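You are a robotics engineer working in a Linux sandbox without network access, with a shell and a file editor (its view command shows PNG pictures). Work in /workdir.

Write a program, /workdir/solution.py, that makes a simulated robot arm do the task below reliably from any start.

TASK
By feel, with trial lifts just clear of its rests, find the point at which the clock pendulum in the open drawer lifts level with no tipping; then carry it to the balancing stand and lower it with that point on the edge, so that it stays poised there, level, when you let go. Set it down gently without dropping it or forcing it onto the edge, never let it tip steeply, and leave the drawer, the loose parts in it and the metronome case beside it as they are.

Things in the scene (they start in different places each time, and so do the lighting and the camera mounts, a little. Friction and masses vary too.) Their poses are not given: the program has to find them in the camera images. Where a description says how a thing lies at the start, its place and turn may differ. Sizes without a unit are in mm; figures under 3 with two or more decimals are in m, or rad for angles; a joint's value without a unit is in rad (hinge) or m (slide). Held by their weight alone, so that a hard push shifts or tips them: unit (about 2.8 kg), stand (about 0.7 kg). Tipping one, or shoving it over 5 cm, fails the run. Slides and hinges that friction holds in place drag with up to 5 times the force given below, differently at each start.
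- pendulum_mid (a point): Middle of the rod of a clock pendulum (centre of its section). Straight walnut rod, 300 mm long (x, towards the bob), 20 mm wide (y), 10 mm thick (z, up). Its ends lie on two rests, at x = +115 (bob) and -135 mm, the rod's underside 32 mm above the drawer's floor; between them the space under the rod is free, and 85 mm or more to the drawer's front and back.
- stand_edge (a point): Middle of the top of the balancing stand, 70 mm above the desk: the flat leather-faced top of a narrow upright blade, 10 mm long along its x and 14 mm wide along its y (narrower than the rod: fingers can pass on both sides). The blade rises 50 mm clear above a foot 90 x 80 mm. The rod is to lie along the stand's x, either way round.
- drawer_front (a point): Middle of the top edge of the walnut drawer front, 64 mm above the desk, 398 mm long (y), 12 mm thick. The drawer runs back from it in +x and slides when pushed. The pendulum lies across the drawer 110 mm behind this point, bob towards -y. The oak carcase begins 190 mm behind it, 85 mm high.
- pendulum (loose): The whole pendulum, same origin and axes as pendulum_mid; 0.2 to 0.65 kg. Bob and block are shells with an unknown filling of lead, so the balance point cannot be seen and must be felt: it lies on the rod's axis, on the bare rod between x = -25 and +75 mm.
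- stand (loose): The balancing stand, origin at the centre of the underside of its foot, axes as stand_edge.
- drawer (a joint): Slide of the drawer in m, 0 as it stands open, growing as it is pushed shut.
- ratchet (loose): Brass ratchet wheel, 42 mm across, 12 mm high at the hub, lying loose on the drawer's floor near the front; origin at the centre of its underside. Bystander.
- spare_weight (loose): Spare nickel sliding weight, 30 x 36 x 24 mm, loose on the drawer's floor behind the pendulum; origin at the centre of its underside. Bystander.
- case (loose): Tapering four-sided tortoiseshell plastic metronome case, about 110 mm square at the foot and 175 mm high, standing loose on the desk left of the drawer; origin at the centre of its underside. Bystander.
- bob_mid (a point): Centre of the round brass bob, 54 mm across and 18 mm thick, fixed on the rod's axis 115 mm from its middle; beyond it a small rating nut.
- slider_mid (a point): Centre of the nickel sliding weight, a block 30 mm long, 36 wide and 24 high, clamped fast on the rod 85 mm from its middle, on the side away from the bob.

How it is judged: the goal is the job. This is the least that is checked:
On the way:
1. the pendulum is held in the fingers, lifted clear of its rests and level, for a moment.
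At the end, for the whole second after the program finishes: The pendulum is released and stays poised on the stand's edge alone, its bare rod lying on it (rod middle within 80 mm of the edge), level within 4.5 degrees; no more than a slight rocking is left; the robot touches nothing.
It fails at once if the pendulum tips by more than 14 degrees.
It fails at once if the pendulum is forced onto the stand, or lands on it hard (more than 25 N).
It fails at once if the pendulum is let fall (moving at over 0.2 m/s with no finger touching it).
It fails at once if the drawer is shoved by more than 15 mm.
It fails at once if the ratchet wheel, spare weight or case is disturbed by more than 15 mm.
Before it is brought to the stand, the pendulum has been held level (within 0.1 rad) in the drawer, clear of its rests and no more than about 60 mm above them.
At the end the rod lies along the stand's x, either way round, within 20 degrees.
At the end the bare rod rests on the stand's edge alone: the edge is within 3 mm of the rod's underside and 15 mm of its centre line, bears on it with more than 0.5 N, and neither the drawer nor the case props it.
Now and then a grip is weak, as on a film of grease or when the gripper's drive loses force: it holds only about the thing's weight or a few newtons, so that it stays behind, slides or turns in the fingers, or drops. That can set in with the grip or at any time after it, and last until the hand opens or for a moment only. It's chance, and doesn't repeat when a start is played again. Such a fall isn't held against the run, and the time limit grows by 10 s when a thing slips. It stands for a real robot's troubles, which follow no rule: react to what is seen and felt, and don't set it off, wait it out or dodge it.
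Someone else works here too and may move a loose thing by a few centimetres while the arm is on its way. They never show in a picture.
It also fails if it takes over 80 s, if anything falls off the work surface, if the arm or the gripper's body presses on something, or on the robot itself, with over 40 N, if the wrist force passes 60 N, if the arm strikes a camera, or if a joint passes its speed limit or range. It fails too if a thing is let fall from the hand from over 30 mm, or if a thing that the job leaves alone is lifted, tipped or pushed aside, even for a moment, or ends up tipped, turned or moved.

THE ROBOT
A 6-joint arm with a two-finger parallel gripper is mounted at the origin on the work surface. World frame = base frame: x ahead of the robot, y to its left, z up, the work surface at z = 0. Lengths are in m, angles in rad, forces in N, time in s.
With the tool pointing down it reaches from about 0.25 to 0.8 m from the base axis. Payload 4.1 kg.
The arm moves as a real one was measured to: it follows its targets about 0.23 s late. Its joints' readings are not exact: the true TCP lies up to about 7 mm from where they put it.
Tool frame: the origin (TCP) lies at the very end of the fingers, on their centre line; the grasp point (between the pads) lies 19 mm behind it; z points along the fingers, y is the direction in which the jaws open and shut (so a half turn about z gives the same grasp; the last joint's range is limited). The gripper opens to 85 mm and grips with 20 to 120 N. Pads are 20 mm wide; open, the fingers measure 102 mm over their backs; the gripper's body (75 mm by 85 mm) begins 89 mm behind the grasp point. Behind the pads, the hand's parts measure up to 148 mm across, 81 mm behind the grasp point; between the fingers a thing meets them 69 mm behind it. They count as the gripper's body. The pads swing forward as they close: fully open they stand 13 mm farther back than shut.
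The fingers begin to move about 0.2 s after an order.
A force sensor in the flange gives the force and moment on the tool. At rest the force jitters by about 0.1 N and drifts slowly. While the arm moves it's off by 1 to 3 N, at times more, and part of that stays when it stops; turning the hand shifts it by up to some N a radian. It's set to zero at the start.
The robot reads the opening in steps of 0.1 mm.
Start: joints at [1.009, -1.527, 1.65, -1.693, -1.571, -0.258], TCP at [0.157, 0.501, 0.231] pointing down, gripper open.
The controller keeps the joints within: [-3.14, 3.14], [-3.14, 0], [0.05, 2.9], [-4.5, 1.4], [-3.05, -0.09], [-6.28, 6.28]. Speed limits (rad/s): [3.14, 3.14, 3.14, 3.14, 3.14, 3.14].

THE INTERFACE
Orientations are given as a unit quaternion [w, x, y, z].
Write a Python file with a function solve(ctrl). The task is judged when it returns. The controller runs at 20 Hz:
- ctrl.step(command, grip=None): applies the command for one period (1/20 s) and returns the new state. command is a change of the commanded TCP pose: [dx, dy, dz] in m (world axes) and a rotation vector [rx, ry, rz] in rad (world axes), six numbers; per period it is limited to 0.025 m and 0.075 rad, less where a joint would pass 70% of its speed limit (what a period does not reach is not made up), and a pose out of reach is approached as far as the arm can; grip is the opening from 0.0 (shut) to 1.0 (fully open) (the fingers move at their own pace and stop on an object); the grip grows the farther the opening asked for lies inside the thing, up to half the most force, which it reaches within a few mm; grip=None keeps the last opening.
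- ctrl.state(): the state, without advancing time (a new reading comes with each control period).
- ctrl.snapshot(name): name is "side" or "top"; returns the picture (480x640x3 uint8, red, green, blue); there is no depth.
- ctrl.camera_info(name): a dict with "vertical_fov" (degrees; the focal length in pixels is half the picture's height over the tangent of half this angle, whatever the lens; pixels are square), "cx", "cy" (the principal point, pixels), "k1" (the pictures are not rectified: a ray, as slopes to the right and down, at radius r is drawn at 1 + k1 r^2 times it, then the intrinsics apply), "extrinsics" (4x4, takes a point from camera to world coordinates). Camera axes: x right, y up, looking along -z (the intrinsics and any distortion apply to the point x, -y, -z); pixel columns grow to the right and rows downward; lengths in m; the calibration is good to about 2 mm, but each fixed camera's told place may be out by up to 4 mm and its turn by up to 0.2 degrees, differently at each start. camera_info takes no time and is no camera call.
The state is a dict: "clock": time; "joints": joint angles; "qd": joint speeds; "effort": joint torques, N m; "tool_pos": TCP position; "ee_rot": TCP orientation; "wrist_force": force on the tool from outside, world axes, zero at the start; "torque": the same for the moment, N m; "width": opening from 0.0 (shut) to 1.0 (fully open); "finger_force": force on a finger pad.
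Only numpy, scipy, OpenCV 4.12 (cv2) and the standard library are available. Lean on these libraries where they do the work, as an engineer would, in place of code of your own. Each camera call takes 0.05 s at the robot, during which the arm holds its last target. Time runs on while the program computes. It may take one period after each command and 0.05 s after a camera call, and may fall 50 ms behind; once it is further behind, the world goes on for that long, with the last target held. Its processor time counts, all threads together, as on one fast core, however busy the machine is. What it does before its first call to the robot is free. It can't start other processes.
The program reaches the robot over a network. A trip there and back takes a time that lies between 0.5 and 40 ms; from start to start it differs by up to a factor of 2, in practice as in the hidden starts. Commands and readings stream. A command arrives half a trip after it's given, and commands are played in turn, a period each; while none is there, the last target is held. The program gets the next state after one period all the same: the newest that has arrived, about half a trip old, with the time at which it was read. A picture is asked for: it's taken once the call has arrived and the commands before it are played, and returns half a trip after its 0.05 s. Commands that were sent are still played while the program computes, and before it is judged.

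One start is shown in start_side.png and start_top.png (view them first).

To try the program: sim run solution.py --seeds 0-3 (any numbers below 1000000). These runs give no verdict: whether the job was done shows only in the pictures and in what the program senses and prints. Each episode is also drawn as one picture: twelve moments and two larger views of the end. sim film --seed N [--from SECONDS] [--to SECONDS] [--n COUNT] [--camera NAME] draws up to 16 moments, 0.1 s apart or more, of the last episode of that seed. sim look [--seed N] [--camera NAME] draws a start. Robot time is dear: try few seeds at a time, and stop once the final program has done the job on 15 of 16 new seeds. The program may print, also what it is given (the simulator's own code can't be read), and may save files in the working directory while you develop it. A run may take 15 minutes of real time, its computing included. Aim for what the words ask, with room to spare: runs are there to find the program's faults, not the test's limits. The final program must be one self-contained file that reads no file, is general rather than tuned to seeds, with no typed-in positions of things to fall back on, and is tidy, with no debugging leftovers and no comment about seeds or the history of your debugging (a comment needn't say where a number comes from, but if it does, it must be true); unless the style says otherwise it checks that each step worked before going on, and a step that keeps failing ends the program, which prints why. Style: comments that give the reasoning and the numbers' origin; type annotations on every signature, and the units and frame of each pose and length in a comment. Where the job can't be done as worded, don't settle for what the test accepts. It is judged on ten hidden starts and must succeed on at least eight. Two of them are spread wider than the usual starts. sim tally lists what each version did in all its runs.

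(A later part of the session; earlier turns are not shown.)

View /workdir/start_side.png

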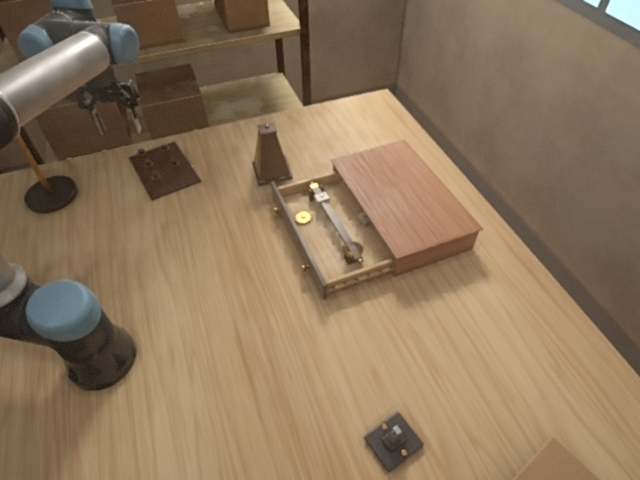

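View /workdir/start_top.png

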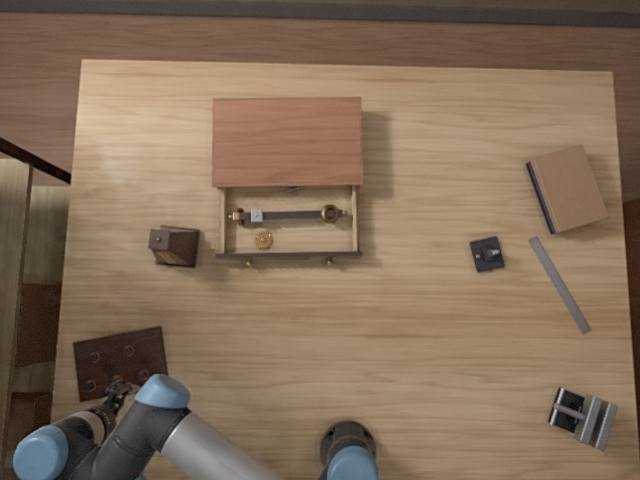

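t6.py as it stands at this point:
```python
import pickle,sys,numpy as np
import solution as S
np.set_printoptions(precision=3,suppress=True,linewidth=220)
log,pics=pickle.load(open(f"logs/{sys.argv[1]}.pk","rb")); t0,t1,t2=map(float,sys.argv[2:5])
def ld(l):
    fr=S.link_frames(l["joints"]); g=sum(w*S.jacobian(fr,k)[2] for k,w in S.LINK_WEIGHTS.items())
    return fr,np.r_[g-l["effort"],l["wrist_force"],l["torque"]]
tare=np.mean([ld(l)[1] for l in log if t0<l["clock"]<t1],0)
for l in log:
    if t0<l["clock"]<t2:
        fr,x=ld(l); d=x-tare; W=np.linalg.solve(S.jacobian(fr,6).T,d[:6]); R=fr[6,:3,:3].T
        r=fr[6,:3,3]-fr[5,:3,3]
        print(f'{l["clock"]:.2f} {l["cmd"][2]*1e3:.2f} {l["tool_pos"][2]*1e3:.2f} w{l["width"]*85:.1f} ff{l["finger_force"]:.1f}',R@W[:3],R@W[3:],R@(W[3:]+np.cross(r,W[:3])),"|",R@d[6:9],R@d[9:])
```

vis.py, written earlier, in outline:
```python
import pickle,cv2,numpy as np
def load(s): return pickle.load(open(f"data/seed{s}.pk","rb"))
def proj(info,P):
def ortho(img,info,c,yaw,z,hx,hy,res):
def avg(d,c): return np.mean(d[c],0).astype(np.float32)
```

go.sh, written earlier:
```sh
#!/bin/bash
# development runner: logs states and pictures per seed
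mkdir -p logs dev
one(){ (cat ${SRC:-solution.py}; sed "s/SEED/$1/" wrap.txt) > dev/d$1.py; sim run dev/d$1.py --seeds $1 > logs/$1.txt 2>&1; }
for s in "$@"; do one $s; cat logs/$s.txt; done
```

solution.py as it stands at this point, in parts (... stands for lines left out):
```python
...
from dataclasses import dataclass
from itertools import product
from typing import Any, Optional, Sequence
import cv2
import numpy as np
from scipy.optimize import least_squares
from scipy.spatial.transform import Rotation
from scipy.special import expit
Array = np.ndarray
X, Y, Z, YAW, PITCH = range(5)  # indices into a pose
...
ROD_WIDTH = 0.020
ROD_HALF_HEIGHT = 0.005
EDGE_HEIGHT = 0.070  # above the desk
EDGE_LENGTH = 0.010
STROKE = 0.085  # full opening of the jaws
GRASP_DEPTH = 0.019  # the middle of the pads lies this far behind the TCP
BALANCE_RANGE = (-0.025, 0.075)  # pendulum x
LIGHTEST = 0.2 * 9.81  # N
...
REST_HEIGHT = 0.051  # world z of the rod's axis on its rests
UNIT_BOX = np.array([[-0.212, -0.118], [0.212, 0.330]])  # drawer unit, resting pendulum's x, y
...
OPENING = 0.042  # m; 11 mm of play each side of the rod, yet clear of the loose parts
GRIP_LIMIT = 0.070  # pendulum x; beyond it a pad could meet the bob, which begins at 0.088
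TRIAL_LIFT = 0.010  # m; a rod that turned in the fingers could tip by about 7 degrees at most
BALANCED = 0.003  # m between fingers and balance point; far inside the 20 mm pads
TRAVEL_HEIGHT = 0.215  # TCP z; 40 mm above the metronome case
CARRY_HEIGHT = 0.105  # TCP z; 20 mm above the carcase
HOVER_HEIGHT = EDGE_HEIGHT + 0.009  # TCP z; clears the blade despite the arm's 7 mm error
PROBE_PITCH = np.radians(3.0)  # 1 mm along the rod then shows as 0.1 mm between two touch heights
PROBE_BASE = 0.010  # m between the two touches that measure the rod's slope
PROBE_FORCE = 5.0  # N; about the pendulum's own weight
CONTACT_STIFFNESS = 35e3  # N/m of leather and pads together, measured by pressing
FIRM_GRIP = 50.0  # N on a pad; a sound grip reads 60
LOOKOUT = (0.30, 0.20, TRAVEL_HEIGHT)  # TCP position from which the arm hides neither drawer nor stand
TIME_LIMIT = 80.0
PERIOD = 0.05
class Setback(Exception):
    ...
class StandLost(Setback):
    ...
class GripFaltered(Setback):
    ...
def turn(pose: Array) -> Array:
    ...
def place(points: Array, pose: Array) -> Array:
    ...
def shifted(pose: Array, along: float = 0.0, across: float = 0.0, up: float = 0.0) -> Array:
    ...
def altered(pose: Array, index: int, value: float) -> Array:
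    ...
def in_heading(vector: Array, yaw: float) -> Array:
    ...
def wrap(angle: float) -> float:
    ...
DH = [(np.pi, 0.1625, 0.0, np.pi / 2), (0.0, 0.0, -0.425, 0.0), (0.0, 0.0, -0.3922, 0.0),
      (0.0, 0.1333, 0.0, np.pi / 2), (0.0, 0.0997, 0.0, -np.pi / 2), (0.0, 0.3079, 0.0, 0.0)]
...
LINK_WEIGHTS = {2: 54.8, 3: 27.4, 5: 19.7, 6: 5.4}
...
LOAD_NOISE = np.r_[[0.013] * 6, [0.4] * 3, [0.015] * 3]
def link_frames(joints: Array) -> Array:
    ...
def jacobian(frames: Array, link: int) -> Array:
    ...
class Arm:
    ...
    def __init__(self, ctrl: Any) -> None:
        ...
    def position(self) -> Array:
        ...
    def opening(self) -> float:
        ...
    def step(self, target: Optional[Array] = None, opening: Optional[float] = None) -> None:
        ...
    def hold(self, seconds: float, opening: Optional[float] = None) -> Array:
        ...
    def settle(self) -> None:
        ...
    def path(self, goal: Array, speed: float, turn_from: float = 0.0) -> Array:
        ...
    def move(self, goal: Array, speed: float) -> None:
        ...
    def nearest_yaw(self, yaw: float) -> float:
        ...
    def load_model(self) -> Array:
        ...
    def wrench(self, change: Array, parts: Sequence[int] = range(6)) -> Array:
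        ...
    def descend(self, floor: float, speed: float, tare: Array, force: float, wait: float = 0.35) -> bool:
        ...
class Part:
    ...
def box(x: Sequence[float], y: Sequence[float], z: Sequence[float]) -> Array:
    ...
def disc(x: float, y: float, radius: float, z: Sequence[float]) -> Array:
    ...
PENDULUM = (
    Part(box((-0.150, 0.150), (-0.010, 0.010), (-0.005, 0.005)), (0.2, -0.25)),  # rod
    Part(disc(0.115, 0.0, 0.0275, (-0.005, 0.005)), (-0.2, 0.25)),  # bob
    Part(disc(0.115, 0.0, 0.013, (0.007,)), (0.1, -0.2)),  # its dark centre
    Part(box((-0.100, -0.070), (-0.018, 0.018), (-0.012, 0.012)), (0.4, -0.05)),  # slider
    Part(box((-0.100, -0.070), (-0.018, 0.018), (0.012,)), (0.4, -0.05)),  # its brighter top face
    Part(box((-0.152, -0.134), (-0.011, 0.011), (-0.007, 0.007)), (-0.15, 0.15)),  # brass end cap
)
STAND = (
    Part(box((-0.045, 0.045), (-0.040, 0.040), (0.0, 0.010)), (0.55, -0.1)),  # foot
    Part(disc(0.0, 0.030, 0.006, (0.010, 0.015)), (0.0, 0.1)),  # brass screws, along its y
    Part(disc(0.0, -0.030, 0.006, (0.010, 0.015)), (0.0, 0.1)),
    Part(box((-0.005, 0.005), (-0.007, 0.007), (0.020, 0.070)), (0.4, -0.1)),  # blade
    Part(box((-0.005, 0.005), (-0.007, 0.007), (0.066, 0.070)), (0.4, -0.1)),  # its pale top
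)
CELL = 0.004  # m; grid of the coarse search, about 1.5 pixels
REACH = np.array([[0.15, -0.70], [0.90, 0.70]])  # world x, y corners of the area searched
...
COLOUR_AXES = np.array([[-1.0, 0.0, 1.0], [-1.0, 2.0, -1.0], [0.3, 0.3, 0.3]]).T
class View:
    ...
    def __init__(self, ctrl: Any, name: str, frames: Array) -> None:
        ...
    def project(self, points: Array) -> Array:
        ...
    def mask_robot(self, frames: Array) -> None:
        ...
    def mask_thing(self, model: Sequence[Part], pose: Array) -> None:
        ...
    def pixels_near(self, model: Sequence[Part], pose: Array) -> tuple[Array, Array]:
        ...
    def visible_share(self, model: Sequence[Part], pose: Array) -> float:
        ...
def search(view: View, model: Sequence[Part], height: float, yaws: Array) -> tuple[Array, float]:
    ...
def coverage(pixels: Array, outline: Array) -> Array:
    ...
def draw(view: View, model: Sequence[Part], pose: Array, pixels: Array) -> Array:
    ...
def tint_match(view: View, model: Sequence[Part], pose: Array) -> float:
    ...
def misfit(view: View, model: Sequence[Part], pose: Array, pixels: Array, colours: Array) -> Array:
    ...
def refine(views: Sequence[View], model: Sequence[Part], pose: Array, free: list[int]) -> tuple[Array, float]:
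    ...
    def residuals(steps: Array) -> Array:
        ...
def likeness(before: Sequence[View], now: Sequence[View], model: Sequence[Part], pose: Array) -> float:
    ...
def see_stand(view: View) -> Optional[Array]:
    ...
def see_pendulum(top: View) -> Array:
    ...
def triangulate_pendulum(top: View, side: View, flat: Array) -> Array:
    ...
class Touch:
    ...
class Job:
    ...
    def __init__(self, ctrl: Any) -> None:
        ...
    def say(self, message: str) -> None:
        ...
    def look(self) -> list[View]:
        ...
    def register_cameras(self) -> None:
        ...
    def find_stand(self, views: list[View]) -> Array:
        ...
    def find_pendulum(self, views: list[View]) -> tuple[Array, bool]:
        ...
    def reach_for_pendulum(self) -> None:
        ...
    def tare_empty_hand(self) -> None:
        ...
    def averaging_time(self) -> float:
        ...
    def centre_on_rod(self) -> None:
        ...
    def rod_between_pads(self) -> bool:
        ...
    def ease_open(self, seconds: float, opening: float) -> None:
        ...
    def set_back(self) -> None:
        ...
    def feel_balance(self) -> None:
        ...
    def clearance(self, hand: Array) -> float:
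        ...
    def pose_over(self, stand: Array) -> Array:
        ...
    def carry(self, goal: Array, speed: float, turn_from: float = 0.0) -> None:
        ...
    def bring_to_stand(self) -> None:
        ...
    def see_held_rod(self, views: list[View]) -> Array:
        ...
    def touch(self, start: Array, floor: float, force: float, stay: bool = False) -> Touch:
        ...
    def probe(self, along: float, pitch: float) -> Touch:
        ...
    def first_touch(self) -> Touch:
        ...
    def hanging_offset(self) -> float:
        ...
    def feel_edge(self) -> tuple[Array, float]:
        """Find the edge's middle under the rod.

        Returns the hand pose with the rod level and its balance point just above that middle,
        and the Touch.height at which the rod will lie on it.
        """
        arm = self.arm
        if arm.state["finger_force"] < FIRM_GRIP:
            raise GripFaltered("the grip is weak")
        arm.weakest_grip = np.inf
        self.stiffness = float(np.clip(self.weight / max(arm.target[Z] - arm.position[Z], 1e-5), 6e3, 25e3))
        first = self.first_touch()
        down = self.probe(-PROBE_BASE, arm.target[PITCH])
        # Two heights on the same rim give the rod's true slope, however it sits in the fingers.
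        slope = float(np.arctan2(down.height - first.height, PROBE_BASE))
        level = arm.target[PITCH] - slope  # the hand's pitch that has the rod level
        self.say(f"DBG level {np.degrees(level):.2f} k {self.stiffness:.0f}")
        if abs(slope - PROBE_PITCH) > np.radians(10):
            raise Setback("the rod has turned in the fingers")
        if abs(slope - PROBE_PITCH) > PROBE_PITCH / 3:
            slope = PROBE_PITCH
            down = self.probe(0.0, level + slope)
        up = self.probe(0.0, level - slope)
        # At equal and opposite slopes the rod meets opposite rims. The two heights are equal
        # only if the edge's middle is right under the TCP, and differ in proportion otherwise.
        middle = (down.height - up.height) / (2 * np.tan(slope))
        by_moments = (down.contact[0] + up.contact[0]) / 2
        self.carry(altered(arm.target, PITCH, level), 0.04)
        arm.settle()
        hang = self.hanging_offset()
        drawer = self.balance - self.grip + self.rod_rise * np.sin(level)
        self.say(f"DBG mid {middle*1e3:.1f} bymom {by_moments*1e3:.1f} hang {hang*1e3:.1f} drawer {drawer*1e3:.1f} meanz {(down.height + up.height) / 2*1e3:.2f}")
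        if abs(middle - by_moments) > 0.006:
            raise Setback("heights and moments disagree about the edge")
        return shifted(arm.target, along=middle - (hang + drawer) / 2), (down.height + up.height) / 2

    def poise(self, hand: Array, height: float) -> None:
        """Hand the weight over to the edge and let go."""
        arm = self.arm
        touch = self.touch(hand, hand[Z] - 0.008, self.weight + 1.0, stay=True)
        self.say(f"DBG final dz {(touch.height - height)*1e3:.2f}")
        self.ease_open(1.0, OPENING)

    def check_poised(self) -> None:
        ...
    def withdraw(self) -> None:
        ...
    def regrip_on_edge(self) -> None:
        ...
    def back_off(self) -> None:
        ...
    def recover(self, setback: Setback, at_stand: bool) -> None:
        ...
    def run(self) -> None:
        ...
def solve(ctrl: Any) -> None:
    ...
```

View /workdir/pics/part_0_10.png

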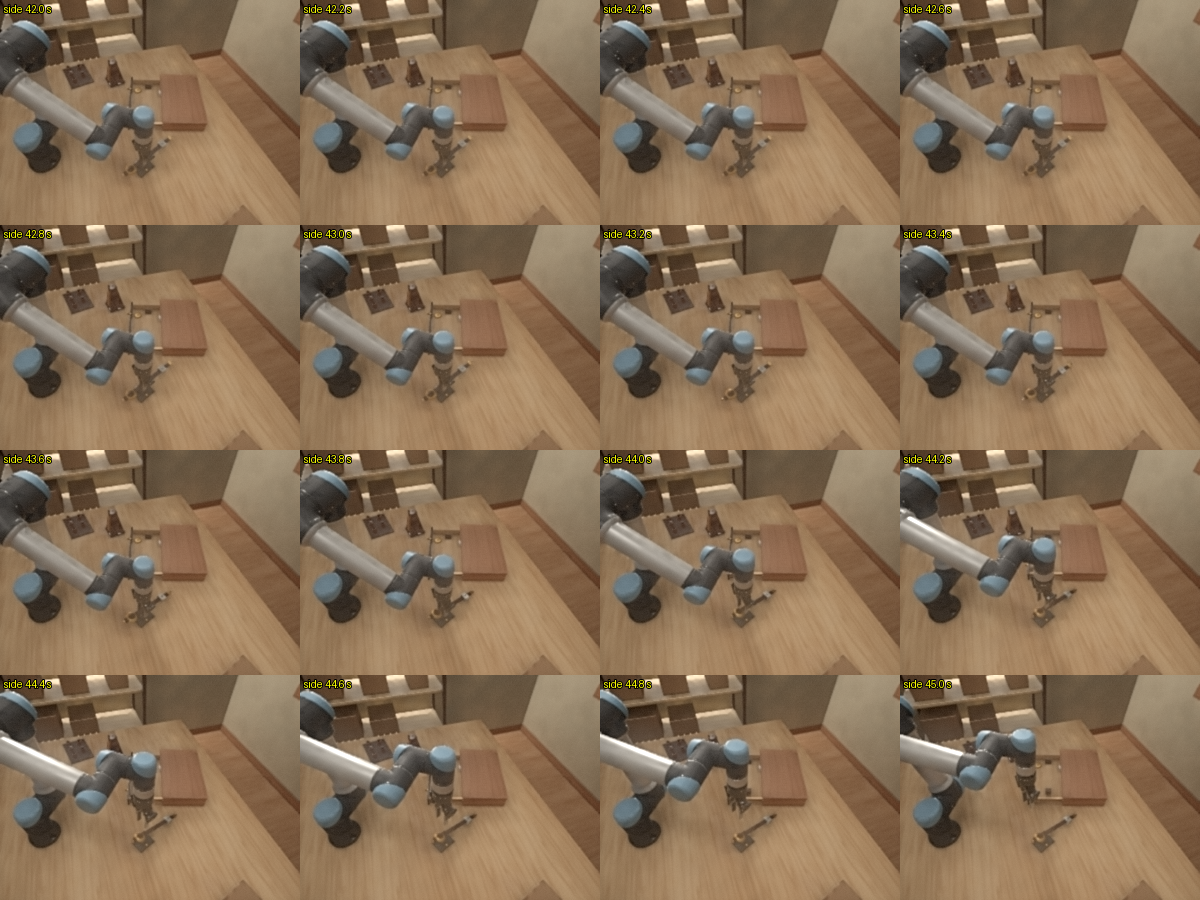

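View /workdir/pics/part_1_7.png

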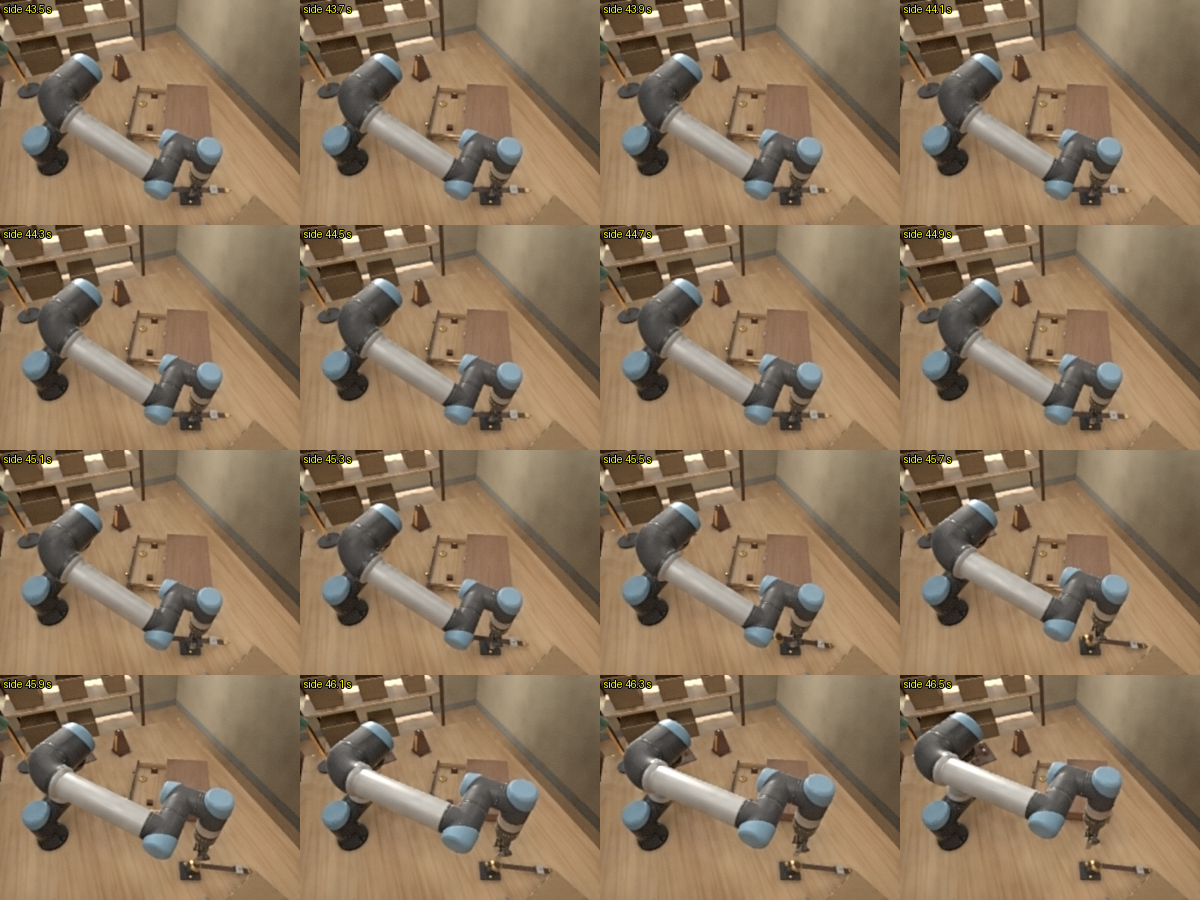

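```bash
cd /workdir; cp logs/10.pk logs/110.pk; cp solution.py x1.py; python3 - <<'E'
s=open("x1.py").read()
s=s.replace('''        # Two heights on the same rim''','''        for a in (-.01,.01,.01,.01,-.02): self.probe(a,arm.target[PITCH])
        for p in (5,1,-1,-3,-5,-8): self.probe(0,np.radians(p))
        for p in (-1.5,0):
            self.carry(altered(arm.target,PITCH,np.radians(p)),.04); arm.settle()
            self.say(f"DBG hang {p} {[round(self.hanging_offset()*1e3,1) for _ in range(4)]}")
        raise SystemExit
        # Two heights on the same rim''')
open("x1.py","w").write(s)
E
SRC=x1.py ./go.sh 10 | grep -E "seed|trial|DBG"; python3 t6.py 110 7.3 7.7 17.5 | cut -c1-110 | awk 'NR>30 && NR%3==0'
```

```text
seed 10: stopped at 73.57 s: the program stopped with an error, or used up its computing time (73.57 s, 1.59 s of it while the program computed)
      4.9 s  DBG alike 0.97
      9.4 s  DBG centred 2.0
     11.4 s  trial lift at x = 25 mm: 3.91 N, balance point +17.9 mm off
     17.3 s  trial lift at x = 43 mm: 3.92 N, balance point +1.7 mm off
     21.3 s  DBG held q 0.61 pitch 0.0 weakest 61
     21.3 s  DBG alike 0.94 clear 0.067 skew 0 inhand [-1.59  6.33] stand [ 456.12 -187.53] cams 2
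     29.1 s  DBG touch z 53.24 pitch 3.0 rel [ 6.12 -6.25] F 4.3
     31.8 s  DBG touch z 54.01 pitch 3.0 rel [3.97 3.99] F 4.7
     34.5 s  DBG touch z 54.74 pitch 3.0 rel [11.63  5.01] F 4.3
     37.7 s  DBG touch z 54.02 pitch 3.0 rel [8.54 0.21] F 4.6
     41.0 s  DBG touch z 53.22 pitch 3.0 rel [-1.1  -3.54] F 4.9
     44.3 s  DBG touch z 52.37 pitch 3.0 rel [-12.15   0.01] F 4.3
     47.1 s  DBG touch z 53.99 pitch 3.0 rel [8.71 0.41] F 3.9
     50.0 s  DBG touch z 54.15 pitch 5.0 rel [ 6.69 -0.83] F 4.6
     53.2 s  DBG touch z 53.87 pitch 1.0 rel [5.42 2.48] F 4.8
     56.2 s  DBG touch z 53.75 pitch -1.0 rel [3.55 0.35] F 4.9
     59.1 s  DBG touch z 53.74 pitch -3.0 rel [-0.12  0.77] F 4.5
     62.1 s  DBG touch z 53.77 pitch -5.0 rel [-3.82 -0.52] F 4.3
     65.1 s  DBG touch z 53.79 pitch -8.0 rel [-5.65  3.4 ] F 3.8
     69.4 s  DBG hang -1.5 [-1.2, 1.0, 0.4, 0.4]
     73.6 s  DBG hang 0 [0.7, 0.6, 1.4, 0.6]
seed 10 drawn, picture: /workdir/pics/film_44_10.png
8.92 32.00 32.05 w24.0 ff0.4 [ 0.574 -0.033  0.292] [0.017 0.06  0.01 ] [0.027 0.237 0.01 ] | [ 0.33   0.142 -
9.07 32.00 32.05 w24.0 ff0.1 [-0.475  0.367 -0.204] [0.135 0.229 0.023] [0.022 0.083 0.023] | [ 0.236  0.27  -
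9.22 32.00 32.02 w24.0 ff0.0 [-0.499  0.204  0.1  ] [ 0.065  0.212 -0.003] [ 0.003  0.058 -0.003] | [0.183 0.1
9.37 32.00 32.01 w24.0 ff0.0 [ 0.604 -0.294  0.023] [-0.083 -0.168  0.009] [0.007 0.018 0.009] | [0.012 0.087 
9.52 32.00 32.01 w24.0 ff0.0 [ 0.349 -0.193 -0.012] [-0.044 -0.118 -0.013] [ 0.015 -0.011 -0.013] | [-0.076  0
9.67 32.00 32.02 w19.4 ff9.3 [ 0.08  -0.06   0.912] [0.013 0.476 0.019] [0.032 0.501 0.019] | [ 2.374  0.625 -
9.82 32.23 32.30 w16.8 ff62.2 [-0.397  0.488 -3.161] [0.04  0.04  0.082] [-0.11  -0.083  0.082] | [-0.837  0.5
9.97 35.01 32.44 w16.8 ff61.7 [ 1.59  -0.463  1.588] [0.025 0.018 0.133] [0.168 0.507 0.133] | [ 1.334 -0.124 
10.12 38.99 33.63 w16.8 ff61.4 [1.131 0.075 5.183] [0.121 0.099 0.177] [0.098 0.448 0.177] | [0.655 0.308 4.40
10.27 41.77 36.72 w16.8 ff61.4 [ 0.955 -0.054  4.028] [ 0.041 -0.021  0.156] [0.057 0.273 0.156] | [0.509 0.4 
10.42 42.00 39.62 w16.8 ff61.3 [-0.03  -0.068  2.847] [-0.03  -0.097 -0.   ] [-0.009 -0.106 -0.   ] | [ 0.065 
10.57 42.00 41.00 w16.8 ff61.3 [ 0.044 -0.     3.393] [ 0.069 -0.056 -0.013] [ 0.069 -0.043 -0.013] | [-0.1   
10.72 42.00 41.44 w16.8 ff61.3 [ 0.175 -0.116  3.689] [ 0.042 -0.089 -0.012] [ 0.078 -0.035 -0.012] | [-0.235 
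10.87 42.00 41.56 w16.8 ff61.3 [-0.017 -0.042  3.896] [0.078 0.035 0.015] [0.091 0.029 0.015] | [-0.16   0.095
11.02 42.00 41.60 w16.8 ff61.3 [ 0.066 -0.068  3.911] [ 0.063 -0.004  0.004] [0.084 0.017 0.004] | [-0.151  0.
11.17 42.00 41.61 w16.8 ff61.3 [ 0.004 -0.055  3.93 ] [0.072 0.015 0.03 ] [0.089 0.016 0.03 ] | [-0.067 -0.189
11.32 42.00 41.60 w16.8 ff61.3 [-0.016 -0.055  3.942] [0.081 0.02  0.007] [0.097 0.015 0.007] | [-0.044  0.207
11.47 41.10 41.60 w16.8 ff61.3 [ 0.117 -0.151  3.494] [ 0.013 -0.089 -0.001] [ 0.06  -0.053 -0.001] | [0.033 0
11.62 39.75 41.07 w16.8 ff61.3 [ 0.106 -0.07   3.656] [ 0.074 -0.055  0.004] [ 0.096 -0.023  0.004] | [0.188 0
11.77 38.40 40.01 w16.8 ff61.3 [ 0.032 -0.063  3.873] [0.06  0.005 0.026] [0.08  0.015 0.026] | [ 0.1   -0.029
11.92 37.05 38.74 w16.8 ff61.3 [ 0.071 -0.05   3.896] [ 0.048 -0.01   0.003] [0.064 0.012 0.003] | [-0.313  0.
12.07 35.70 37.42 w16.8 ff61.3 [ 0.044 -0.034  3.855] [ 0.097  0.004 -0.01 ] [ 0.108  0.017 -0.01 ] | [-0.035 
12.22 34.35 36.12 w16.8 ff61.4 [-0.029  0.199  3.106] [ 0.259 -0.005 -0.039] [ 0.198 -0.014 -0.039] | [0.445 0
12.37 33.00 34.85 w16.8 ff61.5 [-0.009  0.331  2.451] [ 0.295 -0.011 -0.048] [ 0.193 -0.014 -0.048] | [0.416 0
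12.52 34.49 34.21 w16.8 ff62.3 [-2.153  0.894 -4.104] [ 0.42   0.327 -0.02 ] [ 0.144 -0.336 -0.02 ] | [-1.707 
12.67 34.25 34.47 w16.8 ff62.1 [-0.486  0.506 -3.677] [ 0.282 -0.053 -0.045] [ 0.126 -0.202 -0.045] | [-0.286 
12.82 34.17 34.42 w18.5 ff27.0 [ 0.414  0.043 -0.893] [ 0.297 -0.017 -0.032] [ 0.283  0.11  -0.032] | [ 0.567 
12.97 34.17 34.21 w25.2 ff0.0 [-0.019  0.017  0.116] [ 0.003  0.026 -0.013] [-0.002  0.02  -0.013] | [ 0.149 -
13.12 33.90 34.19 w31.9 ff0.0 [ 0.657 -1.031 -0.121] [-0.294 -0.218  0.021] [ 0.023 -0.016  0.021] | [ 0.018 -
13.27 32.91 34.00 w31.9 ff0.0 [ 2.693 -4.431 -0.432] [-1.327 -0.92   0.097] [ 0.038 -0.091  0.097] | [ 0.211 -
13.42 32.07 33.33 w31.9 ff0.0 [ 0.692 -1.178 -0.096] [-0.333 -0.209  0.021] [0.03  0.004 0.021] | [-0.025 -0.0
13.57 32.00 32.57 w31.9 ff0.0 [-2.465  3.955  0.452] [ 1.211  0.86  -0.07 ] [-0.006  0.101 -0.07 ] | [-0.058  
13.72 32.00 32.19 w31.9 ff0.0 [-1.308  2.099  0.237] [ 0.657  0.425 -0.051] [ 0.011  0.022 -0.051] | [ 0.025 -
13.87 32.00 32.07 w31.9 ff0.0 [-0.329  0.633  0.132] [ 0.203  0.141 -0.014] [ 0.009  0.039 -0.014] | [ 0.068  
14.02 32.00 32.02 w31.9 ff0.0 [-0.125  0.169 -0.005] [ 0.048  0.035 -0.013] [-0.004 -0.004 -0.013] | [ 0.098 -
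14.17 32.00 32.01 w31.9 ff0.0 [-0.014  0.049  0.001] [ 0.013  0.022 -0.012] [-0.002  0.018 -0.012] | [ 0.03  -
14.32 32.00 32.02 w31.9 ff0.0 [-0.023 -0.008 -0.005] [0.029 0.001 0.005] [ 0.031 -0.006  0.005] | [-0.056 -0.1
14.47 32.00 32.02 w31.9 ff0.0 [ 0.095  0.002 -0.065] [-0.014 -0.035 -0.018] [-0.015 -0.006 -0.018] | [ 0.317 -
14.62 32.00 32.00 w31.9 ff0.0 [-0.01  -0.056 -0.016] [-0.017 -0.002  0.021] [-0.    -0.005  0.021] | [ 0.136 -
14.77 32.00 32.01 w31.9 ff0.0 [-0.019  0.002 -0.017] [-0.002 -0.001  0.002] [-0.002 -0.007  0.002] | [-0.152 -
14.92 32.00 32.01 w31.9 ff0.0 [ 0.034 -0.037 -0.09 ] [ 0.001 -0.043 -0.009] [ 0.013 -0.033 -0.009] | [-0.027 -
15.07 32.00 32.01 w31.9 ff0.0 [-0.033 -0.056  0.055] [-0.018  0.03   0.017] [-0.001  0.02   0.017] | [ 0.096 -
15.22 32.00 32.01 w27.3 ff0.0 [ 0.026 -0.102 -0.018] [-0.002 -0.008  0.034] [ 0.029 -0.     0.034] | [-0.055 -
15.37 32.23 32.27 w17.0 ff61.3 [-0.875  0.537 -4.169] [-0.011 -0.038  0.048] [-0.177 -0.308  0.048] | [-0.498 
15.52 35.01 32.40 w17.0 ff60.9 [ 0.91  -0.26   0.899] [-0.009 -0.015  0.022] [0.071 0.265 0.022] | [ 0.763 -0.
15.67 38.99 33.59 w17.0 ff60.5 [ 0.198 -0.037  5.072] [-0.026  0.087 -0.011] [-0.014  0.148 -0.011] | [0.02  0
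15.82 41.77 36.67 w17.0 ff60.5 [ 0.109 -0.062  3.8  ] [-0.008 -0.056 -0.003] [ 0.011 -0.022 -0.003] | [0.079 0
15.97 42.00 39.63 w17.0 ff60.5 [ 0.015 -0.083  2.89 ] [-0.093 -0.074 -0.002] [-0.067 -0.07  -0.002] | [-0.159 
16.12 42.00 41.00 w17.0 ff60.5 [ 0.092 -0.061  3.38 ] [-0.065 -0.077 -0.006] [-0.046 -0.049 -0.006] | [-0.102 
16.27 42.00 41.44 w17.0 ff60.5 [ 0.055 -0.056  3.745] [-0.006 -0.02   0.015] [ 0.011 -0.004  0.015] | [-0.13  
16.42 42.00 41.56 w17.0 ff60.5 [ 0.151 -0.115  3.872] [-0.053 -0.048 -0.004] [-0.017 -0.002 -0.004] | [-0.055 
16.57 42.00 41.60 w17.0 ff60.5 [ 0.04  -0.04   3.985] [ 0.002  0.025 -0.005] [ 0.014  0.038 -0.005] | [-0.255 
16.72 42.00 41.61 w17.0 ff60.5 [ 0.101 -0.059  3.947] [-0.022 -0.015  0.   ] [-0.004  0.016  0.   ] | [-0.179 
16.87 42.00 41.61 w17.0 ff60.5 [ 0.141 -0.071  3.948] [-0.047 -0.017 -0.008] [-0.025  0.027 -0.008] | [-0.217 
17.02 42.00 41.61 w17.0 ff60.5 [ 0.059 -0.141  3.856] [-0.081 -0.019  0.018] [-0.037 -0.001  0.018] | [-0.087 
17.17 42.00 41.61 w17.0 ff60.5 [ 0.097 -0.032  3.867] [-0.022 -0.052 -0.016] [-0.012 -0.022 -0.016] | [-0.058 
17.32 42.00 41.61 w17.0 ff60.5 [ 0.063 -0.054  3.972] [-0.006  0.008  0.009] [0.01  0.027 0.009] | [-0.083 -0.
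```

```bash
cd /workdir; cp solution.py x1.py; python3 - <<'E'
s=open("x1.py").read()
s=s.replace('''        touch = self.touch(hand, hand[Z] - 0.008, self.weight + 1.0, stay=True)
''','''        for d in (-.003,-.0015,0,.0015,.003,.0045):
            h=shifted(hand,along=-d,up=.0005)
            touch = self.touch(h, hand[Z] - 0.008, self.weight + 1.0, stay=True)
            v=[View(self.ctrl,"side",arm.frames)]
            for gap in np.linspace(ROD_WIDTH - 0.0035, ROD_WIDTH + 0.0005, 20):
                arm.step(shifted(arm.target, up=-0.0004 / 20), gap)
            arm.hold(.25,.023)
            arm.hold(.35,0)
            v.append(View(self.ctrl,"side",arm.frames))
            self.carry(shifted(arm.target,up=.003),.02)
            exp=shifted(h*[1,1,0,1,0],along=-self.grip,up=.075)
            r0=refine(v[:1],PENDULUM,exp,[X,Y,YAW])[0]
            r=[refine([x],PENDULUM,r0,[X,Y,PITCH])[0] for x in v]
            dp=r[1][PITCH]-r[0][PITCH]
            self.say(f"DBG EXP edge-com {d*1e3} tipped {np.degrees(dp):.2f}")
            if abs(dp)>.01: hand=hand-[0,0,0,0,dp]
        raise SystemExit
''')
open("x1.py","w").write(s)
E
SRC=x1.py ./go.sh 10 | grep -E "seed|trial|DBG"
```

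```text
seed 10: stopped at 80.00 s: out of time (80.0 s, 2.29 s of it while the program computed)
      4.9 s  DBG alike 0.97
      9.5 s  DBG centred 2.0
     11.5 s  trial lift at x = 25 mm: 3.90 N, balance point +20.4 mm off
     17.3 s  trial lift at x = 45 mm: 3.93 N, balance point +0.5 mm off
     21.3 s  DBG held q 0.61 pitch 0.0 weakest 61
     21.3 s  DBG alike 0.94 clear 0.066 skew 0 inhand [-1.77  6.29] stand [ 456.15 -187.54] cams 2
     29.0 s  DBG touch z 53.27 pitch 3.0 rel [ 3.66 -6.59] F 4.4
     31.7 s  DBG touch z 54.05 pitch 3.0 rel [5.21 1.83] F 4.7
     31.7 s  DBG level -1.44 k 14464
     34.7 s  DBG touch z 53.95 pitch 1.6 rel [0.77 2.58] F 4.8
     37.8 s  DBG touch z 53.86 pitch -4.4 rel [-3.23 -1.69] F 4.4
     39.7 s  DBG mid 0.9 bymom -1.2 hang -3.3 drawer -0.2 meanz 53.90
     42.4 s  DBG touch z 53.79 pitch -1.4 rel [-2.3 -2.9] F 4.9
     44.4 s  DBG EXP edge-com -3.0 tipped 0.29
     51.4 s  DBG held q 0.60 pitch 0.0 weakest 0
     51.4 s  DBG alike 0.95 clear 0.065 skew 0 inhand [-1.66  6.37] stand [ 456.17 -186.98] cams 2
     59.2 s  DBG touch z 53.23 pitch 3.0 rel [ 5.6 -8.6] F 4.2
     61.9 s  DBG touch z 54.03 pitch 3.0 rel [5.59 4.25] F 4.7
     61.9 s  DBG level -1.60 k 14786
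     64.8 s  DBG touch z 53.93 pitch 1.4 rel [7.53 4.36] F 4.8
     68.0 s  DBG touch z 53.81 pitch -4.6 rel [-4.74  2.48] F 4.4
     69.9 s  DBG mid 1.1 bymom 1.4 hang -1.4 drawer -0.3 meanz 53.87
     72.5 s  DBG touch z 53.76 pitch -1.6 rel [-0.41  0.9 ] F 4.7
     74.6 s  DBG EXP edge-com -3.0 tipped -0.18
seed 10 drawn, picture: /workdir/pics/film_45_10.png
```

```bash
cd /workdir; sed -i 's/for d in (-.003,-.0015,0,.0015,.003,.0045):/for d in (-.0045,-.0015,0,.0015,.003,.0045,-.006,-.0075):\n            arm.weakest_grip=np.inf/' x1.py; SRC=x1.py ./go.sh 10 | grep -E "seed|trial|mid|level|EXP|setb"
```

```text
seed 10: stopped at 90.00 s: out of time (90.0 s, 2.57 s of it while the program computed)
     11.5 s  trial lift at x = 25 mm: 3.91 N, balance point +20.0 mm off
     17.4 s  trial lift at x = 45 mm: 3.93 N, balance point +0.4 mm off
     32.0 s  DBG level -1.44 k 14543
     40.0 s  DBG mid 0.7 bymom 0.6 hang -2.7 drawer -0.3 meanz 53.89
     44.7 s  DBG EXP edge-com -4.5 tipped 0.67
     49.5 s  DBG EXP edge-com -1.5 tipped 0.07
     54.0 s  DBG EXP edge-com 0.0 tipped -2.48
     59.0 s  DBG EXP edge-com 1.5 tipped -6.48
     64.1 s  DBG EXP edge-com 3.0 tipped -6.77
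     69.3 s  DBG EXP edge-com 4.5 tipped -5.60
     74.0 s  DBG EXP edge-com -6.0 tipped -3.95
     77.8 s  setback: the rod gives way in the fingers
seed 10 drawn, picture: /workdir/pics/film_46_10.png
```

```bash
cd /workdir; cat > g2.py <<'E'
import pickle,glob,numpy as np
import solution as S
from vis import load
np.set_printoptions(precision=3,suppress=True,linewidth=220)
print(np.array([load(s)["state"]["effort"] for s in range(20)]).std(0),np.array([load(s)["state"]["joints"] for s in range(20)]).std(0)*1e3)
for f in (0,101,2,3,4,5,7,8,110,12):
    log,_=pickle.load(open(f"logs/{f}.pk","rb"))
    qd=np.array([l["qd"] for l in log]); ok=np.array([np.abs(qd[max(0,i-4):i+2]).max()<.005 and log[i]["finger_force"]==0 for i in range(len(log))])
    idx=np.nonzero(ok)[0]
    for g in np.split(idx,np.nonzero(np.diff(idx)>1)[0]+1):
        if len(g)<4: continue
        q=np.mean([log[i]["joints"] for i in g],0); e=np.mean([log[i]["effort"] for i in g],0); fr=S.link_frames(q)
        gr=sum(w*S.jacobian(fr,k)[2] for k,w in S.LINK_WEIGHTS.items())
        print(f,len(g),fr[6,:3,3],q,e-gr,(fr[6,:3,3]-log[g[-1]]["tool_pos"])*1e3)
E
python3 g2.py
```

```text
[0.015 0.012 0.016 0.016 0.013 0.012] [0.006 0.008 0.006 0.008 0.006 0.007]
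0 4 [0.547 0.172 0.068] [ 0.07  -1.291  1.811 -2.091 -1.571 -1.486] [-0.004 -0.026  0.082 -0.002 -0.005  0.012] [-0.087 -0.704  0.029]
0 38 [0.547 0.172 0.032] [ 0.07  -1.244  1.855 -2.182 -1.571 -1.486] [ 0.     0.008  0.097 -0.001 -0.006  0.002] [-0.085 -0.711  0.018]
0 4 [0.547 0.172 0.032] [ 0.07  -1.244  1.855 -2.182 -1.571 -1.486] [-0.001  0.02   0.096  0.007  0.004  0.008] [-0.096 -0.704  0.023]
0 20 [0.547 0.151 0.032] [ 0.032 -1.256  1.873 -2.187 -1.571 -1.523] [ 0.006  0.012  0.104 -0.003 -0.002  0.002] [-0.118 -0.696  0.005]
0 10 [ 0.456 -0.337  0.056] [-0.87  -1.287  1.841 -2.123 -1.576 -1.206] [-0.005 -0.014  0.096  0.003 -0.004  0.002] [-0.617 -0.349  0.031]
101 4 [0.553 0.222 0.068] [ 0.156 -1.243  1.745 -2.073 -1.571 -1.742] [ 0.011 -0.007  0.066 -0.009  0.003  0.007] [-0.016 -0.708  0.041]
101 33 [0.553 0.222 0.032] [ 0.156 -1.198  1.788 -2.161 -1.571 -1.742] [-0.     0.028  0.097 -0.007 -0.007  0.006] [-0.029 -0.711  0.016]
101 8 [0.553 0.222 0.032] [ 0.156 -1.197  1.787 -2.161 -1.571 -1.742] [ 0.004  0.     0.113 -0.007 -0.002  0.007] [-0.108 -0.74   0.018]
101 19 [0.559 0.203 0.032] [ 0.123 -1.198  1.789 -2.162 -1.571 -1.775] [-0.004  0.034  0.096 -0.003  0.001  0.001] [-0.046 -0.699  0.016]
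101 9 [ 0.47  -0.292  0.056] [-0.796 -1.316  1.881 -2.133 -1.577 -1.225] [ 0.    -0.032  0.1    0.004 -0.006 -0.006] [-0.592 -0.396  0.03 ]
2 35 [0.522 0.067 0.032] [-0.129 -1.342  1.989 -2.218 -1.571 -1.199] [ 0.003 -0.04   0.102 -0.007 -0.005 -0.001] [-0.227 -0.67   0.015]
2 35 [0.527 0.076 0.032] [-0.111 -1.329  1.972 -2.214 -1.571 -1.18 ] [-0.    -0.026  0.108 -0.005  0.001 -0.005] [-0.216 -0.686  0.013]
2 4 [0.527 0.076 0.034] [-0.111 -1.332  1.969 -2.208 -1.571 -1.18 ] [-0.005 -0.052  0.051 -0.008 -0.013 -0.007] [-0.21  -0.682  0.022]
2 18 [0.529 0.079 0.032] [-0.104 -1.324  1.966 -2.212 -1.571 -1.173] [ 0.    -0.027  0.11   0.002 -0.    -0.004] [-0.224 -0.689  0.005]
2 7 [ 0.576 -0.337  0.055] [-0.722 -1.062  1.51  -2.003 -1.589 -0.87 ] [ 0.008  0.074  0.077 -0.006 -0.003 -0.008] [-0.541 -0.445  0.06 ]
3 39 [0.644 0.093 0.032] [-0.063 -1.084  1.613 -2.1   -1.571 -1.268] [ 0.     0.086  0.084 -0.003 -0.004 -0.   ] [-0.163 -0.694  0.035]
3 4 [0.644 0.093 0.032] [-0.063 -1.084  1.613 -2.1   -1.571 -1.268] [ 0.01   0.073  0.078  0.008 -0.005 -0.001] [-0.171 -0.694  0.048]
3 16 [0.638 0.078 0.032] [-0.088 -1.1    1.64  -2.11  -1.571 -1.293] [ 0.005  0.089  0.088 -0.001 -0.003 -0.005] [-0.182 -0.673  0.026]
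3 7 [ 0.527 -0.15   0.055] [-0.522 -1.326  1.893 -2.133 -1.573 -0.391] [-0.003 -0.033  0.106 -0.002 -0.003 -0.002] [-0.468 -0.534  0.023]
4 33 [0.607 0.079 0.032] [-0.09  -1.164  1.737 -2.144 -1.571 -1.458] [ 0.003  0.043  0.092 -0.002  0.002  0.004] [-0.192 -0.688  0.02 ]
4 4 [0.608 0.079 0.032] [-0.09  -1.161  1.733 -2.143 -1.571 -1.458] [-0.002  0.052  0.082 -0.002 -0.008  0.006] [-0.199 -0.688  0.038]
4 19 [0.607 0.071 0.032] [-0.103 -1.166  1.741 -2.146 -1.571 -1.472] [ 0.004  0.055  0.092 -0.004 -0.004  0.003] [-0.204 -0.675  0.017]
4 31 [0.607 0.071 0.032] [-0.103 -1.166  1.741 -2.146 -1.571 -1.472] [ 0.001  0.049  0.091 -0.004 -0.002  0.002] [-0.203 -0.683 -0.096]
4 7 [ 0.59  -0.17   0.056] [-0.498 -1.185  1.696 -2.074 -1.574 -0.389] [ 0.004  0.037  0.078  0.003 -0.017 -0.004] [-0.443 -0.551  0.039]
5 34 [0.514 0.153 0.032] [ 0.038 -1.32   1.961 -2.211 -1.571 -1.435] [ 0.002 -0.026  0.103 -0.005 -0.006 -0.   ] [-0.108 -0.696  0.013]
5 8 [0.514 0.153 0.032] [ 0.038 -1.32   1.96  -2.211 -1.571 -1.435] [ 0.008 -0.045  0.122 -0.007  0.001  0.014] [-0.205 -0.699  0.008]
5 6 [0.515 0.153 0.032] [ 0.038 -1.319  1.959 -2.211 -1.571 -1.435] [-0.034 -0.042  0.101 -0.009  0.005  0.007] [-0.102 -0.669  0.039]
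5 15 [0.514 0.151 0.032] [ 0.035 -1.321  1.961 -2.211 -1.571 -1.438] [ 0.002 -0.024  0.108 -0.001 -0.005  0.004] [-0.105 -0.7    0.013]
5 7 [ 0.473 -0.366  0.057] [-0.881 -1.22   1.746 -2.092 -1.575 -0.785] [ 0.005  0.009  0.09  -0.011  0.001 -0.002] [-0.621 -0.342  0.035]
7 31 [0.569 0.087 0.032] [-0.083 -1.24   1.849 -2.18  -1.571 -1.191] [ 0.003  0.017  0.096 -0.005  0.002 -0.001] [-0.192 -0.684  0.017]
7 30 [0.578 0.106 0.032] [-0.048 -1.214  1.812 -2.169 -1.571 -1.156] [ 0.004  0.029  0.099 -0.002 -0.001  0.003] [-0.167 -0.697  0.018]
7 10 [ 0.563 -0.403  0.054] [-0.809 -1.001  1.409 -1.952 -1.583 -0.43 ] [ 0.011  0.11   0.067 -0.004 -0.001  0.008] [-0.573 -0.412  0.061]
8 4 [0.647 0.116 0.067] [-0.027 -1.109  1.552 -2.014 -1.571 -1.743] [-0.006  0.05   0.072 -0.002  0.008  0.008] [-0.135 -0.703  0.051]
8 29 [0.647 0.116 0.032] [-0.027 -1.071  1.593 -2.093 -1.571 -1.743] [ 0.002  0.089  0.08  -0.005 -0.003 -0.   ] [-0.147 -0.694  0.029]
8 4 [0.648 0.116 0.032] [-0.027 -1.069  1.589 -2.092 -1.571 -1.743] [ 0.007  0.102  0.085 -0.008  0.008  0.003] [-0.152 -0.691  0.039]
8 35 [0.647 0.125 0.032] [-0.013 -1.068  1.588 -2.091 -1.571 -1.729] [-0.003  0.096  0.09  -0.004 -0.004 -0.001] [-0.135 -0.71   0.022]
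8 47 [0.647 0.125 0.032] [-0.013 -1.068  1.588 -2.091 -1.571 -1.729] [ 0.001  0.094  0.084 -0.002 -0.003 -0.001] [-0.132 -0.697 -0.046]
8 11 [ 0.519 -0.407  0.06 ] [-0.868 -1.095  1.549 -2.022 -1.572 -3.594] [ 0.005  0.073  0.072 -0.007  0.     0.001] [-0.613 -0.365  0.045]
110 27 [0.604 0.176 0.032] [ 0.071 -1.129  1.684 -2.126 -1.571 -1.199] [-0.002  0.065  0.092 -0.004  0.001  0.   ] [-0.079 -0.716  0.022]
110 4 [0.606 0.176 0.034] [ 0.07  -1.128  1.677 -2.119 -1.571 -1.2  ] [ 0.005  0.025  0.053 -0.014  0.008  0.004] [-0.07  -0.703  0.041]
110 22 [0.599 0.155 0.032] [ 0.036 -1.15   1.716 -2.137 -1.571 -1.234] [ 0.     0.066  0.095 -0.006 -0.001  0.001] [-0.101 -0.693  0.019]
110 11 [ 0.457 -0.194  0.053] [-0.659 -1.428  2.026 -2.157 -1.594 -1.079] [ 0.004 -0.084  0.088 -0.004  0.     0.001] [-0.521 -0.47   0.031]
12 36 [0.588 0.089 0.032] [-0.076 -1.199  1.79  -2.162 -1.571 -1.69 ] [ 0.007  0.034  0.092 -0.002 -0.002 -0.001] [-0.18  -0.685  0.023]
12 4 [0.588 0.089 0.032] [-0.076 -1.199  1.79  -2.162 -1.571 -1.69 ] [-0.006  0.039  0.087 -0.006 -0.009 -0.003] [-0.191 -0.687  0.028]
12 21 [0.587 0.123 0.032] [-0.018 -1.189  1.776 -2.157 -1.571 -1.632] [ 0.003  0.045  0.094  0.001 -0.004 -0.002] [-0.145 -0.71   0.012]
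12 11 [ 0.596 -0.208  0.056] [-0.549 -1.152  1.648 -2.065 -1.572 -0.642] [-0.     0.039  0.086 -0.    -0.007  0.002] [-0.467 -0.531  0.05 ]
```

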